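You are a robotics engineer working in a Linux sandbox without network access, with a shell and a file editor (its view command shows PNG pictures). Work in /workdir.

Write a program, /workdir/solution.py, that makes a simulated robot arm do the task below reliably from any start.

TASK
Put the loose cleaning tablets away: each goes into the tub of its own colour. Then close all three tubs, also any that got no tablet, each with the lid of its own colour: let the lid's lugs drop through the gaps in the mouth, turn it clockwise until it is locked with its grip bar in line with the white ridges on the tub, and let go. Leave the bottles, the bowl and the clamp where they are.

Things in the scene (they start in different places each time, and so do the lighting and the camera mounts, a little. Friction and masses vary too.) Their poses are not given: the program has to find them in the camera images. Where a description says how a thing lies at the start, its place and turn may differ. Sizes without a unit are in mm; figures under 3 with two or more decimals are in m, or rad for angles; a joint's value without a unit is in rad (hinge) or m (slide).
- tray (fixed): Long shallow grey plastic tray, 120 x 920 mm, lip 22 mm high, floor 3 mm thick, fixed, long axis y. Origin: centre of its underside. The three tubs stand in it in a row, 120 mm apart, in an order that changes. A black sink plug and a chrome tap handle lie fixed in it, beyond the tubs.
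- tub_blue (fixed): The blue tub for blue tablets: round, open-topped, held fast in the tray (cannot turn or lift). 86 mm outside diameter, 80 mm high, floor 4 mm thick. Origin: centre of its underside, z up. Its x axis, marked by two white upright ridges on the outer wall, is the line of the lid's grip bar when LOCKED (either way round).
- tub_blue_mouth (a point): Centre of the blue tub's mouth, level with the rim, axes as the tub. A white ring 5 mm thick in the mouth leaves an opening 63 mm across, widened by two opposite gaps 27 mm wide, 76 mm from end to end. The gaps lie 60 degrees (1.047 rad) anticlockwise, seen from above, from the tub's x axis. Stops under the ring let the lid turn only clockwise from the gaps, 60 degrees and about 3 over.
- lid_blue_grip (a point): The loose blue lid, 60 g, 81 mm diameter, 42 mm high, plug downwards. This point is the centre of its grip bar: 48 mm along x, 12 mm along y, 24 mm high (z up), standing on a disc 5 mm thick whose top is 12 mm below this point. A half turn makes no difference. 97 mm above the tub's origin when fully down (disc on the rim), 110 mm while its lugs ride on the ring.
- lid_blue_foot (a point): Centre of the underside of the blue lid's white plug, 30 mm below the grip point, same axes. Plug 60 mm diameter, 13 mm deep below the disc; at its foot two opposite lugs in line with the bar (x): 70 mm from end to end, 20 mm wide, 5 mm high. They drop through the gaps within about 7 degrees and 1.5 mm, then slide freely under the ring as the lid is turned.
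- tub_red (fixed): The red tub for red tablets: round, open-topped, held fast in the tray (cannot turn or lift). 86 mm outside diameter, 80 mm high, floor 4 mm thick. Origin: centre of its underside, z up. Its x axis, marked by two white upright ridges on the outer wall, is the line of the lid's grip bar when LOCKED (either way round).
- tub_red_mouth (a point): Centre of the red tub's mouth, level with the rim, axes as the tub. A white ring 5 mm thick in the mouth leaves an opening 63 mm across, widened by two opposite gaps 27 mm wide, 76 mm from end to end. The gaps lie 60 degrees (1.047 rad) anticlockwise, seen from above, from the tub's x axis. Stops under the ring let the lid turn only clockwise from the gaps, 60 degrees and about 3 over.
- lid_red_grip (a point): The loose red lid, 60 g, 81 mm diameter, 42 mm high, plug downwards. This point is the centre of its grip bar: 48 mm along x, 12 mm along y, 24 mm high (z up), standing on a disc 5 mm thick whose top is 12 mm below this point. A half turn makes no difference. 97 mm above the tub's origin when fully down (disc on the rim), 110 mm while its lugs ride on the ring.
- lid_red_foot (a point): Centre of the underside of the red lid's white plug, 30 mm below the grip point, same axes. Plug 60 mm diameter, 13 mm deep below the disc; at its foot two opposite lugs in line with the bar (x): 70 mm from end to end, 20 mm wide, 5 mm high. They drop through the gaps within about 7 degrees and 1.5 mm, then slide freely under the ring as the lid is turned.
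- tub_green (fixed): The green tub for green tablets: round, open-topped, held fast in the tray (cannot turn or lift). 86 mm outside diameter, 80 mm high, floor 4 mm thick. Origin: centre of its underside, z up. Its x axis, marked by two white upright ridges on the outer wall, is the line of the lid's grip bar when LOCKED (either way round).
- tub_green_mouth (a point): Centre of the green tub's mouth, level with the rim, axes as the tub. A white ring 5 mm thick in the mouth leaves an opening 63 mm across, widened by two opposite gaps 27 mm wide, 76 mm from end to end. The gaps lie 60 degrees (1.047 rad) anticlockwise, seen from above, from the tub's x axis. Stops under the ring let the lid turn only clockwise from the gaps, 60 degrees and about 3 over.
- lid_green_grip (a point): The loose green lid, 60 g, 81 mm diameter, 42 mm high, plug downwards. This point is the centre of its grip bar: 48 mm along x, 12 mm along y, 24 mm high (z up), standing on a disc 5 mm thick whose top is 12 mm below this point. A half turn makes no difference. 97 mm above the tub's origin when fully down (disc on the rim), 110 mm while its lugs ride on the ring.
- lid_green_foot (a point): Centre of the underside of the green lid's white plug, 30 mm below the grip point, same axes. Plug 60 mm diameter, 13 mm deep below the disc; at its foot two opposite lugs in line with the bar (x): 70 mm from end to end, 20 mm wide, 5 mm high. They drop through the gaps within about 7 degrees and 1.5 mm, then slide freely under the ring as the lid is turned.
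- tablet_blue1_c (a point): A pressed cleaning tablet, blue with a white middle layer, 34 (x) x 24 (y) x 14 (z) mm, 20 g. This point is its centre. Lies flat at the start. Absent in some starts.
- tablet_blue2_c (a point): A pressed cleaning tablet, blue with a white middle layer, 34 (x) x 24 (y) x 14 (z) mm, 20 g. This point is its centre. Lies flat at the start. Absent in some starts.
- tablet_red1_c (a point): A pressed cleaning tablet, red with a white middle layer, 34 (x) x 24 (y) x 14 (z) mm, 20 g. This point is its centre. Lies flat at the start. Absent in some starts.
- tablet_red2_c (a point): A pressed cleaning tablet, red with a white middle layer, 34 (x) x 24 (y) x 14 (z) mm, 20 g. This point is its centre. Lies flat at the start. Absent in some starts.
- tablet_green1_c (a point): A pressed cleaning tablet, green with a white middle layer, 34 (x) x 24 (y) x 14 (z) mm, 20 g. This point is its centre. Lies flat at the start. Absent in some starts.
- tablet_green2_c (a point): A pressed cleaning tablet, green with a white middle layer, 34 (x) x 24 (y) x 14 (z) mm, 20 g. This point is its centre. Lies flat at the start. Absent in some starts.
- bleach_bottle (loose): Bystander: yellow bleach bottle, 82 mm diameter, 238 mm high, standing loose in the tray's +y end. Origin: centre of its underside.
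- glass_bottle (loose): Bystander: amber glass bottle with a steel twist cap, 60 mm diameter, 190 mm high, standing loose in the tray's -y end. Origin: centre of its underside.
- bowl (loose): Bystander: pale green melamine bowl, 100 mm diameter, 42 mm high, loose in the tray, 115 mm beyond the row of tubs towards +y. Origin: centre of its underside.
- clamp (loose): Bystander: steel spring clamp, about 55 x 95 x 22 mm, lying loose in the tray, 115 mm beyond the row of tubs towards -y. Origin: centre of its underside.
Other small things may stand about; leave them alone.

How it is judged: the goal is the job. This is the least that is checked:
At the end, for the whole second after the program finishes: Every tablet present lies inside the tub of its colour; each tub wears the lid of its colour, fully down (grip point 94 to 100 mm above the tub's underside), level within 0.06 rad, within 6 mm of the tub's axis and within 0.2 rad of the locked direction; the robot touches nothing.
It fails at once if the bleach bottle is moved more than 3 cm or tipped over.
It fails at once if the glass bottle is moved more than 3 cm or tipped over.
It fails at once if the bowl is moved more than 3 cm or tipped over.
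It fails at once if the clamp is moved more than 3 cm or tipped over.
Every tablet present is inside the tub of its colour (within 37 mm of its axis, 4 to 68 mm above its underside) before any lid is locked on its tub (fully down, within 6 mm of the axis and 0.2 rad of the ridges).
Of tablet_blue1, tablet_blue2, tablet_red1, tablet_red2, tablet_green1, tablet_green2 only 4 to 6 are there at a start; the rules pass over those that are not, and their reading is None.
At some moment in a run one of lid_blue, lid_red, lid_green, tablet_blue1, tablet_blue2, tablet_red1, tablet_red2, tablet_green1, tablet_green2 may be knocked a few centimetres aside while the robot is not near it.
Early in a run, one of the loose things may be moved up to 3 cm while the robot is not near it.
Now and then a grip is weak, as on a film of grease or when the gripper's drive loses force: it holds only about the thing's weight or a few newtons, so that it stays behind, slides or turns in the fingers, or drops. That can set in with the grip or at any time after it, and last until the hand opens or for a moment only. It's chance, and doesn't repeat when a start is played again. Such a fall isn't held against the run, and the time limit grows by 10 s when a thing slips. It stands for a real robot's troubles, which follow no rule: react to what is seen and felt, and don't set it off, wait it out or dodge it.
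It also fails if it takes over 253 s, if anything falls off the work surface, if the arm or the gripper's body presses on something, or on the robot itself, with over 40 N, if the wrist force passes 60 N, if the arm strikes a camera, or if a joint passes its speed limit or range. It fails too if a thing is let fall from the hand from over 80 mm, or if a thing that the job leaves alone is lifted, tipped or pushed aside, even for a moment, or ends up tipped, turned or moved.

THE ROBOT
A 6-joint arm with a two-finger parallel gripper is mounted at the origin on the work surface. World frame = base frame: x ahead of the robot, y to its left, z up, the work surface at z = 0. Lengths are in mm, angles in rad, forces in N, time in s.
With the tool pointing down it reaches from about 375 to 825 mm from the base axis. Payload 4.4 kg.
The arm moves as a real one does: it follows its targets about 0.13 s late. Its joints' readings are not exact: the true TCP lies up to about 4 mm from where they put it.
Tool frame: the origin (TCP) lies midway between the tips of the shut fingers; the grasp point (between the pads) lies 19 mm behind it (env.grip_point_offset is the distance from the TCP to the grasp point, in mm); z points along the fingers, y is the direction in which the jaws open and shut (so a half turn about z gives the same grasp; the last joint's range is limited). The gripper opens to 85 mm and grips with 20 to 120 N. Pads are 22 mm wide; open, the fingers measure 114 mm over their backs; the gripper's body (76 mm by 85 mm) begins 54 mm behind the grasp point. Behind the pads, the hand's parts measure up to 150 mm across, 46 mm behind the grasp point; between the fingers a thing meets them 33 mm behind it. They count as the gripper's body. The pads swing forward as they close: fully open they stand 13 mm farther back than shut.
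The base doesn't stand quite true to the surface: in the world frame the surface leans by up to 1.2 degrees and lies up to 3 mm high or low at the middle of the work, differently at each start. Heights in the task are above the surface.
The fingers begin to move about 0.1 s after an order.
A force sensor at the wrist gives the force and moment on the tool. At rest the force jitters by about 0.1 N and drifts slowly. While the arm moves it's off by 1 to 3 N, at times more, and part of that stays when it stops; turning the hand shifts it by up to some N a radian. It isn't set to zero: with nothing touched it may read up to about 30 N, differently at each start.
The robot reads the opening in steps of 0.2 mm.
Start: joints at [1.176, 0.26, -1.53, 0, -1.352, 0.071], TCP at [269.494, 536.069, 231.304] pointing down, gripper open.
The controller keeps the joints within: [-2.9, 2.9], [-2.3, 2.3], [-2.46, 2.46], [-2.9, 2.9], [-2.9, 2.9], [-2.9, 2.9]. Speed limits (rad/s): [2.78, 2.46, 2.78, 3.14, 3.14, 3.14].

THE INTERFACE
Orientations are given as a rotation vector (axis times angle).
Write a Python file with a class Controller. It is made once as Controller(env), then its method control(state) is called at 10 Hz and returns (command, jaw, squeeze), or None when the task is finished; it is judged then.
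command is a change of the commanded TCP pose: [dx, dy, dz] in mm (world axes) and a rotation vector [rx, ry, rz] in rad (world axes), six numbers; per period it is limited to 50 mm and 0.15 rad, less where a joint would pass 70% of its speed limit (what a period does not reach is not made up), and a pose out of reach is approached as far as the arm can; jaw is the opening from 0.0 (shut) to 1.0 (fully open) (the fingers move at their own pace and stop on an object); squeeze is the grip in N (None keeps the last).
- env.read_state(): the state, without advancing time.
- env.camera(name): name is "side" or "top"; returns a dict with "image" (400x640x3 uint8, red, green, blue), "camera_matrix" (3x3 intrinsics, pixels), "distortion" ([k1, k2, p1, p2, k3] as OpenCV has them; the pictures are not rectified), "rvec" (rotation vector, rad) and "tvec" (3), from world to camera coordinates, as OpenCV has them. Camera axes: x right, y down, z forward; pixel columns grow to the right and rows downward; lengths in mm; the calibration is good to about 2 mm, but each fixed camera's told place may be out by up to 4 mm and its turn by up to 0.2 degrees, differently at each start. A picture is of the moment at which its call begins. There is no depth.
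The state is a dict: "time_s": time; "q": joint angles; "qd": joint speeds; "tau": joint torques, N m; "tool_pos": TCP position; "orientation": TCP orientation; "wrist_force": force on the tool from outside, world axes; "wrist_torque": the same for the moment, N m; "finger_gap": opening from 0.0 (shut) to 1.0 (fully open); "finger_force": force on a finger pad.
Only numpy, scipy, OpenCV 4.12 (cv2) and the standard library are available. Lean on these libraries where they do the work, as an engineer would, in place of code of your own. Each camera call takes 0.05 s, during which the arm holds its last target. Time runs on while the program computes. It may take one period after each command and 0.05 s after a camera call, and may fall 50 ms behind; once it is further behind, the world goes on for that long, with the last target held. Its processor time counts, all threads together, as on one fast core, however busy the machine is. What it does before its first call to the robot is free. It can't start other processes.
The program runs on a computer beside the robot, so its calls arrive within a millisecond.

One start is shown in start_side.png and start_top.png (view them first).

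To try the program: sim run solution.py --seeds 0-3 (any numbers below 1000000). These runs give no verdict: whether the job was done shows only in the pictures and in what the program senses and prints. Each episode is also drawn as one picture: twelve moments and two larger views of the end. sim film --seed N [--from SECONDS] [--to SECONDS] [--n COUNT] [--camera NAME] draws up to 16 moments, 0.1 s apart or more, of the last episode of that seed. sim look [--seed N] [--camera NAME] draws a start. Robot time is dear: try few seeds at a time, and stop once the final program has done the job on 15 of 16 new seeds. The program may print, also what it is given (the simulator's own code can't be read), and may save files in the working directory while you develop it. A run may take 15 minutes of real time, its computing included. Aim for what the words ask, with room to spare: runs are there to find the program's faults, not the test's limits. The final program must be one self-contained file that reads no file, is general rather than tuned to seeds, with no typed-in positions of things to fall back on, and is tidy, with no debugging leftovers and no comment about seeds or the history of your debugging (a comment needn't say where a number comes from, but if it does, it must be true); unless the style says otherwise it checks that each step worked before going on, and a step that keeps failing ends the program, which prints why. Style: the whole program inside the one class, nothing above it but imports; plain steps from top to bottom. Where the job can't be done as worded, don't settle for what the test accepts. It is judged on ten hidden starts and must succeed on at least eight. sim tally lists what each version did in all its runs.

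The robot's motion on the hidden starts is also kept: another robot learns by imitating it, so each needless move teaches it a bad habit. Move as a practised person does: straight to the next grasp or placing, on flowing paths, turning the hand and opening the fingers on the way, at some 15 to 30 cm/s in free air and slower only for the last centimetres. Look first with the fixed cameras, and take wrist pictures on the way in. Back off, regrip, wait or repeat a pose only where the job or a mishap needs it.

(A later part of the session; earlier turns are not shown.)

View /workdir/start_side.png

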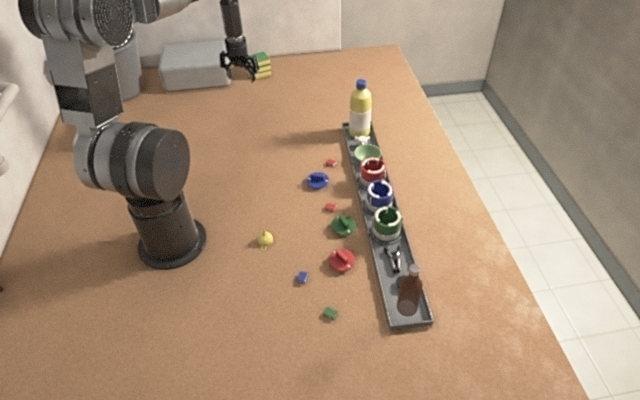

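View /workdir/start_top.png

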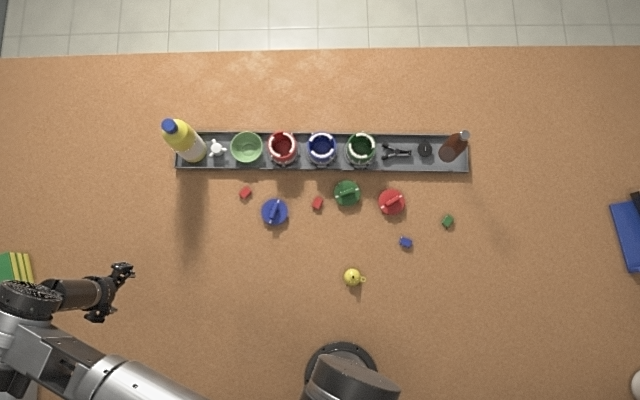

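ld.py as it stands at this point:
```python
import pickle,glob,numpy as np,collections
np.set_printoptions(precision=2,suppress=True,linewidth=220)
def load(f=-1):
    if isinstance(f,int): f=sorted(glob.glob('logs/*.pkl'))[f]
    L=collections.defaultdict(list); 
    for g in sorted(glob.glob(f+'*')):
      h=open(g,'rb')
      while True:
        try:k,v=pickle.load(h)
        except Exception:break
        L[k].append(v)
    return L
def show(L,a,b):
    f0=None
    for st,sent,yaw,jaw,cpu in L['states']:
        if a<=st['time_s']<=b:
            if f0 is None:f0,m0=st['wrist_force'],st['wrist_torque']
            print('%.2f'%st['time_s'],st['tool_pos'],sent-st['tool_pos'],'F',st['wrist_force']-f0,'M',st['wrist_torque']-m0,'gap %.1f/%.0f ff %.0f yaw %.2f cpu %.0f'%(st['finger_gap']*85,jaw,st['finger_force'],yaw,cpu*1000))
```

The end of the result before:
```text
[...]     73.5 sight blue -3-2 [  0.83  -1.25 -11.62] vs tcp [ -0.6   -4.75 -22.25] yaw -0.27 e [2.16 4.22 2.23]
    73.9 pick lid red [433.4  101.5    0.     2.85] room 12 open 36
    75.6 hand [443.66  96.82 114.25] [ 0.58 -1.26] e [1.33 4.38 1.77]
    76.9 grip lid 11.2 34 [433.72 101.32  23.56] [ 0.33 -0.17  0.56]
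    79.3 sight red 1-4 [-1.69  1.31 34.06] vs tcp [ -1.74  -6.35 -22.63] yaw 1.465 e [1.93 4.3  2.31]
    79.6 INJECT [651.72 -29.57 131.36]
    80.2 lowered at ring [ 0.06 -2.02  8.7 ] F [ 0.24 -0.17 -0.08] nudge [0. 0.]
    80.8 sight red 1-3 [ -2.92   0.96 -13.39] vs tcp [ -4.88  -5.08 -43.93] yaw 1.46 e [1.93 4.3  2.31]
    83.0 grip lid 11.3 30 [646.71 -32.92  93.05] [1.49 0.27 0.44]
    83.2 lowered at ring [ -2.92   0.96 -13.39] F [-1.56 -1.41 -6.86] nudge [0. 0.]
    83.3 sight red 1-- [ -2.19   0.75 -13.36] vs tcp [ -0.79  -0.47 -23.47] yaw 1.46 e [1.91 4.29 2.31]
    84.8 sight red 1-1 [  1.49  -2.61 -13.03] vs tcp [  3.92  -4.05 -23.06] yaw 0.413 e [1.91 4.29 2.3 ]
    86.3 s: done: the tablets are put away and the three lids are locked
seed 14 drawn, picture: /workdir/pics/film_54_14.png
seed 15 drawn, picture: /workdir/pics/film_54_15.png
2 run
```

```bash
cd /workdir && cat > fp.py <<'E'
from ld import *
import sys
for f in sorted(glob.glob('logs/*.pkl')):
    L=load(f); F=np.array([s[0]['wrist_force'] for s in L['states']]); t=np.array([s[0]['time_s'] for s in L['states']])
    n=np.linalg.norm(F-np.median(F,0),axis=1); print(f,[(round(t[i],1),int(n[i])) for i in range(1,len(n)-1) if n[i]>14 and n[i]>=max(n[i-1],n[i+1])])
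E
python3 fp.py; python3 -c "
from ld import *
show(load('logs/223128_20909.pkl'),95.9,97.4);print();show(load('logs/223127_20910.pkl'),79.4,85.2)"
```

```text
logs/223127_20910.pkl [(np.float64(5.3), 22), (np.float64(13.4), 16), (np.float64(48.7), 15), (np.float64(52.6), 15), (np.float64(59.4), 25), (np.float64(59.7), 24), (np.float64(60.3), 18), (np.float64(63.2), 14), (np.float64(76.9), 17), (np.float64(83.0), 19), (np.float64(83.8), 15), (np.float64(84.6), 51)]
logs/223128_20909.pkl [(np.float64(5.2), 18), (np.float64(19.6), 16), (np.float64(27.0), 15), (np.float64(50.0), 14), (np.float64(63.8), 17), (np.float64(67.4), 15), (np.float64(77.0), 14), (np.float64(97.0), 45), (np.float64(102.8), 14), (np.float64(124.8), 26), (np.float64(125.0), 18)]
96.05 [644.08  54.19 134.08] [ 1.3  -0.16 -7.71] F [0. 0. 0.] M [0. 0. 0.] gap 11.2/0 ff 33 yaw 1.39 cpu 0
96.15 [645.89  54.1  133.49] [-0.87  0.52 -9.81] F [ 0.09 -0.29  0.69] M [-0.01 -0.01 -0.  ] gap 11.2/0 ff 33 yaw 1.39 cpu 1
96.25 [648.51  54.37 133.41] [ -3.82   0.77 -12.09] F [-0.01  0.06  1.13] M [-0.   -0.02  0.01] gap 11.2/0 ff 33 yaw 1.39 cpu 2
96.35 [648.75  55.1  130.72] [ -4.34   0.5  -11.48] F [ 0.11 -0.44  0.79] M [ 0.01 -0.01 -0.01] gap 11.2/0 ff 33 yaw 1.39 cpu 0
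96.45 [646.53  55.58 125.41] [-2.38  0.42 -7.99] F [-0.05 -0.18  1.09] M [0.   0.01 0.  ] gap 11.2/0 ff 33 yaw 1.39 cpu 0
96.55 [644.59  55.88 120.64] [-0.66  0.49 -4.84] F [ 0.63 -0.09  0.61] M [-0.01 -0.02  0.  ] gap 19.1/0 ff 0 yaw 1.39 cpu 2
96.65 [643.94  56.27 117.89] [-0.2  0.4 -3.5] F [-1.15 -0.3   1.86] M [0.02 0.18 0.01] gap 19.1/0 ff 1 yaw 1.39 cpu 1
96.75 [644.02  56.7  116.53] [-0.45  0.25 -3.39] F [-1.01  0.08  1.9 ] M [0.04 0.18 0.01] gap 19.1/0 ff 0 yaw 1.39 cpu 0
96.85 [642.87  57.25 115.63] [ 0.67 -0.27  0.31] F [-24.45   6.59  34.14] M [1.17 4.78 0.07] gap 10.7/0 ff 30 yaw 1.39 cpu 1
96.95 [642.51  57.56 115.4 ] [ 1.   -0.55  3.24] F [-25.01   3.3   39.06] M [ 0.54  5.05 -0.04] gap 10.7/0 ff 31 yaw 1.39 cpu 82
97.15 [642.45  57.81 115.37] [ 1.01 -0.76  7.25] F [-27.04   7.31  36.17] M [ 1.35  5.49 -0.07] gap 10.7/0 ff 30 yaw 1.39 cpu 0
97.25 [642.4   57.91 115.37] [ 0.99 -0.86 12.62] F [-24.15   6.39  33.09] M [ 1.17  4.97 -0.08] gap 10.7/0 ff 29 yaw 1.39 cpu 0
97.35 [641.57  57.74 115.62] [ 1.72 -0.94 16.77] F [-5.95  3.38  8.28] M [ 0.68  1.39 -0.01] gap 10.5/0 ff 28 yaw 1.39 cpu 1

79.42 [646.   -35.56 130.2 ] [ 1.84 -0.8  -7.89] F [0. 0. 0.] M [0. 0. 0.] gap 11.2/0 ff 32 yaw 1.46 cpu 0
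79.52 [646.26 -35.81 129.24] [ 1.5  -0.04 -9.88] F [0.11 0.37 0.52] M [ 0.02  0.02 -0.01] gap 11.2/0 ff 32 yaw 1.46 cpu 2
79.62 [649.06 -35.38 128.34] [ -1.38  -0.03 -11.6 ] F [0.55 0.71 0.35] M [ 0.02 -0.02 -0.  ] gap 11.2/0 ff 32 yaw 1.46 cpu 1
79.72 [650.65 -35.38 125.97] [ -3.03   0.36 -11.51] F [ 0.15 -0.03  0.81] M [ 0.02 -0.01 -0.  ] gap 11.2/0 ff 32 yaw 1.46 cpu 0
79.82 [650.94 -35.39 122.1 ] [-3.38  0.72 -9.67] F [ 0.4  -0.33  1.91] M [ 0.02 -0.01 -0.01] gap 19.1/0 ff 0 yaw 1.46 cpu 0
79.92 [649.2  -35.41 117.09] [-1.69  1.04 -6.43] F [0.56 0.44 1.83] M [ 0.01 -0.   -0.01] gap 19.1/0 ff 0 yaw 1.46 cpu 1
80.02 [647.66 -35.43 113.24] [-0.19  1.32 -4.14] F [-0.27  0.62  1.68] M [ 0.01  0.   -0.01] gap 19.1/0 ff 0 yaw 1.46 cpu 0
80.12 [647.38 -35.44 111.3 ] [0.07 1.3  0.32] F [-0.03  0.68  1.62] M [ 0.02 -0.   -0.01] gap 5.9/0 ff 0 yaw 1.46 cpu 1
80.22 [647.45 -35.43 110.53] [0.   1.3  1.09] F [-0.02  0.44  1.6 ] M [ 0.02 -0.   -0.01] gap 0.0/36 ff 0 yaw 1.46 cpu 2
80.32 [647.45 -35.43 110.54] [-0.    1.3   1.08] F [0.3  0.4  1.68] M [ 0.02 -0.01 -0.01] gap 0.0/36 ff 0 yaw 1.46 cpu 0
80.42 [647.46 -35.27 110.54] [-0.01  1.14  1.08] F [0.21 0.28 1.94] M [ 0.01  0.   -0.01] gap 13.2/36 ff 0 yaw 1.46 cpu 0
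80.52 [647.51 -34.54 110.54] [-0.06  0.41  1.07] F [0.27 0.6  1.62] M [ 0.01  0.   -0.01] gap 28.1/36 ff 0 yaw 1.46 cpu 0
80.62 [647.53 -33.98 110.54] [-0.08 -0.15  1.08] F [0.23 0.43 1.76] M [ 0.02 -0.01 -0.01] gap 36.0/36 ff 0 yaw 1.46 cpu 0
80.72 [647.54 -33.75 110.54] [-1.04 -1.3  -1.77] F [0.2  0.5  1.86] M [ 0.02 -0.   -0.02] gap 36.0/36 ff 0 yaw 1.46 cpu 96
80.92 [647.54 -33.69 110.53] [-2.28 -2.54 -5.48] F [0.36 0.44 1.71] M [ 0.01 -0.   -0.01] gap 36.0/36 ff 0 yaw 1.46 cpu 0
81.02 [647.06 -33.69 110.13] [-2.77 -3.47 -7.98] F [0.42 0.27 1.84] M [ 0.02 -0.02 -0.01] gap 36.0/36 ff 0 yaw 1.46 cpu 0
81.12 [645.69 -33.72 107.42] [-2.08 -4.09 -7.29] F [ 0.44 -0.18  1.73] M [ 0.01 -0.02 -0.01] gap 36.0/36 ff 0 yaw 1.46 cpu 1
81.22 [644.12 -33.74 103.92] [-0.99 -4.54 -5.26] F [ 0.02 -0.21  1.57] M [ 0.01  0.   -0.01] gap 36.0/36 ff 0 yaw 1.46 cpu 0
81.32 [643.27 -34.51 101.69] [-0.52 -4.13 -4.16] F [0.41 0.37 1.31] M [ 0.01  0.   -0.01] gap 36.0/36 ff 0 yaw 1.46 cpu 2
81.42 [643.37 -36.1  100.69] [-0.61 -2.54 -3.87] F [0.29 0.51 1.57] M [ 0.02 -0.    0.  ] gap 36.0/36 ff 0 yaw 1.46 cpu 0
81.52 [643.55 -37.38 100.08] [-0.79 -1.24 -3.96] F [-0.06  0.27  1.54] M [ 0.01 -0.   -0.01] gap 36.0/36 ff 0 yaw 1.46 cpu 0
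81.62 [643.63 -37.98  99.66] [-0.88 -0.64 -4.23] F [-0.1   0.41  1.67] M [ 0.02 -0.01 -0.  ] gap 36.0/36 ff 0 yaw 1.46 cpu 0
81.72 [643.76 -38.12  99.13] [-1.   -0.49 -4.4 ] F [0.14 0.32 1.59] M [ 0.02 -0.01 -0.  ] gap 36.0/36 ff 0 yaw 1.46 cpu 0
81.82 [643.56 -38.15  97.74] [-0.79 -0.45 -3.72] F [0.44 0.17 1.71] M [ 0.02 -0.01  0.  ] gap 36.0/36 ff 0 yaw 1.46 cpu 0
81.92 [643.13 -38.17  95.97] [-0.36 -0.43 -2.65] F [0.09 0.04 1.79] M [ 0.02 -0.01 -0.  ] gap 36.0/36 ff 0 yaw 1.46 cpu 0
82.02 [642.8  -38.2   94.53] [-0.03 -0.39 -1.9 ] F [0.25 0.23 1.47] M [ 0.02 -0.    0.01] gap 36.0/36 ff 0 yaw 1.46 cpu 0
82.12 [642.76 -38.21  93.7 ] [ 0.02 -0.37 -1.77] F [0.34 0.6  1.37] M [ 0.02 -0.   -0.  ] gap 36.0/36 ff 0 yaw 1.46 cpu 0
82.22 [642.89 -38.21  93.25] [-0.11 -0.36 -2.03] F [0.14 0.38 1.56] M [ 0.01  0.01 -0.01] gap 36.0/36 ff 0 yaw 1.46 cpu 0
82.32 [643.01 -38.21  92.81] [-0.22 -0.35 -2.28] F [0.35 0.48 1.65] M [ 0.01 -0.   -0.01] gap 36.0/36 ff 0 yaw 1.46 cpu 0
82.42 [643.03 -38.21  92.17] [-0.24 -0.34 -2.34] F [0.63 0.41 1.69] M [ 0.02 -0.   -0.01] gap 36.0/36 ff 0 yaw 1.46 cpu 0
82.52 [642.98 -38.22  91.35] [-0.19 -0.33 -1.82] F [0.35 0.29 1.52] M [ 0.02 -0.01 -0.01] gap 36.0/36 ff 0 yaw 1.46 cpu 0
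82.62 [642.89 -38.22  90.54] [-0.1  -0.33 -1.01] F [0.27 0.52 1.34] M [ 0.01 -0.   -0.01] gap 36.0/36 ff 0 yaw 1.46 cpu 1
82.72 [642.8  -38.23  89.99] [-0.01 -0.32 -0.47] F [0.35 0.64 1.54] M [ 0.02  0.   -0.  ] gap 36.0/0 ff 0 yaw 1.46 cpu 0
82.82 [642.81 -38.22  89.89] [-0.02 -0.33 -0.36] F [0.38 0.41 1.61] M [ 0.01 -0.01 -0.01] gap 36.0/0 ff 0 yaw 1.46 cpu 0
82.92 [642.83 -38.23  89.89] [-0.04 -0.32 -0.37] F [0.39 0.4  1.56] M [ 0.01 -0.01 -0.01] gap 22.8/0 ff 0 yaw 1.46 cpu 0
83.02 [644.29 -38.28  89.97] [-1.51 -0.29  1.38] F [ 9.64 -2.4  19.01] M [-0.35 -1.59 -0.15] gap 11.3/0 ff 30 yaw 1.46 cpu 3
83.12 [644.31 -38.29  90.02] [-1.53 -0.28  1.33] F [ 8.09 -3.8  12.17] M [-0.76 -1.31 -0.09] gap 11.3/0 ff 29 yaw 1.46 cpu 0
83.22 [644.31 -38.29  90.02] [-1.52 -0.28  1.33] F [ 8.08 -3.81 12.15] M [-0.74 -1.31 -0.09] gap 11.3/0 ff 29 yaw 1.45 cpu 78
83.42 [644.31 -38.29  90.02] [-1.5  -0.29  1.33] F [ 8.05 -3.76 12.26] M [-0.74 -1.31 -0.09] gap 11.3/0 ff 29 yaw 1.40 cpu 0
83.52 [644.29 -38.3   90.02] [-1.44 -0.28  1.33] F [ 5.91 -5.48 12.97] M [-0.97 -0.99  0.07] gap 11.3/0 ff 29 yaw 1.33 cpu 1
83.62 [644.24 -38.27  90.01] [-1.43 -0.33  1.35] F [ 1.28 -1.62 14.78] M [-0.33 -0.08  0.13] gap 11.3/0 ff 30 yaw 1.23 cpu 0
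83.72 [644.22 -38.25  90.01] [-1.51 -0.34  1.37] F [-1.24  0.4  16.06] M [0.1  0.36 0.15] gap 11.3/0 ff 30 yaw 1.12 cpu 1
83.82 [644.22 -38.25  90.  ] [-1.6  -0.36  1.4 ] F [-1.25 -0.3  16.6 ] M [0.1  0.34 0.14] gap 11.3/0 ff 30 yaw 1.00 cpu 0
83.92 [644.22 -38.25  90.  ] [-1.69 -0.37  1.43] F [-0.94  0.79 16.09] M [0.12 0.32 0.14] gap 11.3/0 ff 30 yaw 0.87 cpu 0
84.02 [644.22 -38.25  90.  ] [-1.8  -0.39  1.44] F [-1.18 -0.06 15.74] M [0.13 0.29 0.12] gap 11.3/0 ff 30 yaw 0.75 cpu 0
84.12 [644.22 -38.24  90.  ] [-1.88 -0.43  1.45] F [ 0.04  0.12 15.58] M [0.13 0.26 0.11] gap 11.3/0 ff 30 yaw 0.64 cpu 0
84.22 [644.22 -38.25  90.  ] [-1.97 -0.44  1.45] F [-0.03  0.5  15.38] M [0.12 0.23 0.09] gap 11.3/0 ff 30 yaw 0.54 cpu 0
84.32 [644.22 -38.24  90.  ] [-2.08 -0.45  1.46] F [ 0.11  0.44 15.95] M [0.13 0.23 0.08] gap 11.3/0 ff 30 yaw 0.47 cpu 0
84.42 [644.14 -38.12  89.99] [-2.32 -0.27  1.69] F [-8.14 12.21 23.8 ] M [2.25 1.65 0.4 ] gap 11.3/0 ff 31 yaw 0.43 cpu 0
84.52 [643.99 -38.07  89.92] [-2.54  0.17  2.39] F [-10.35  19.46  40.28] M [3.75 2.08 0.71] gap 11.3/0 ff 35 yaw 0.41 cpu 0
84.62 [643.85 -38.03  89.87] [-2.88  0.72  3.19] F [-13.79  23.09  44.67] M [4.44 2.51 0.83] gap 11.3/0 ff 40 yaw 0.41 cpu 0
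84.72 [643.57 -38.02  89.93] [-2.6   0.71  3.12] F [-4.44 22.9  29.21] M [4.32 0.83 0.57] gap 11.3/25 ff 34 yaw 0.41 cpu 65
84.92 [642.71 -38.16  89.97] [-1.74  0.85  3.08] F [ 3.5   9.02 16.7 ] M [ 1.72 -0.45  0.21] gap 11.3/25 ff 30 yaw 0.41 cpu 156
85.12 [641.48 -38.24  89.11] [-0.53  0.89  7.17] F [1.25 0.01 1.65] M [ 0.01 -0.13 -0.07] gap 25.4/25 ff 0 yaw 0.41 cpu 0
```

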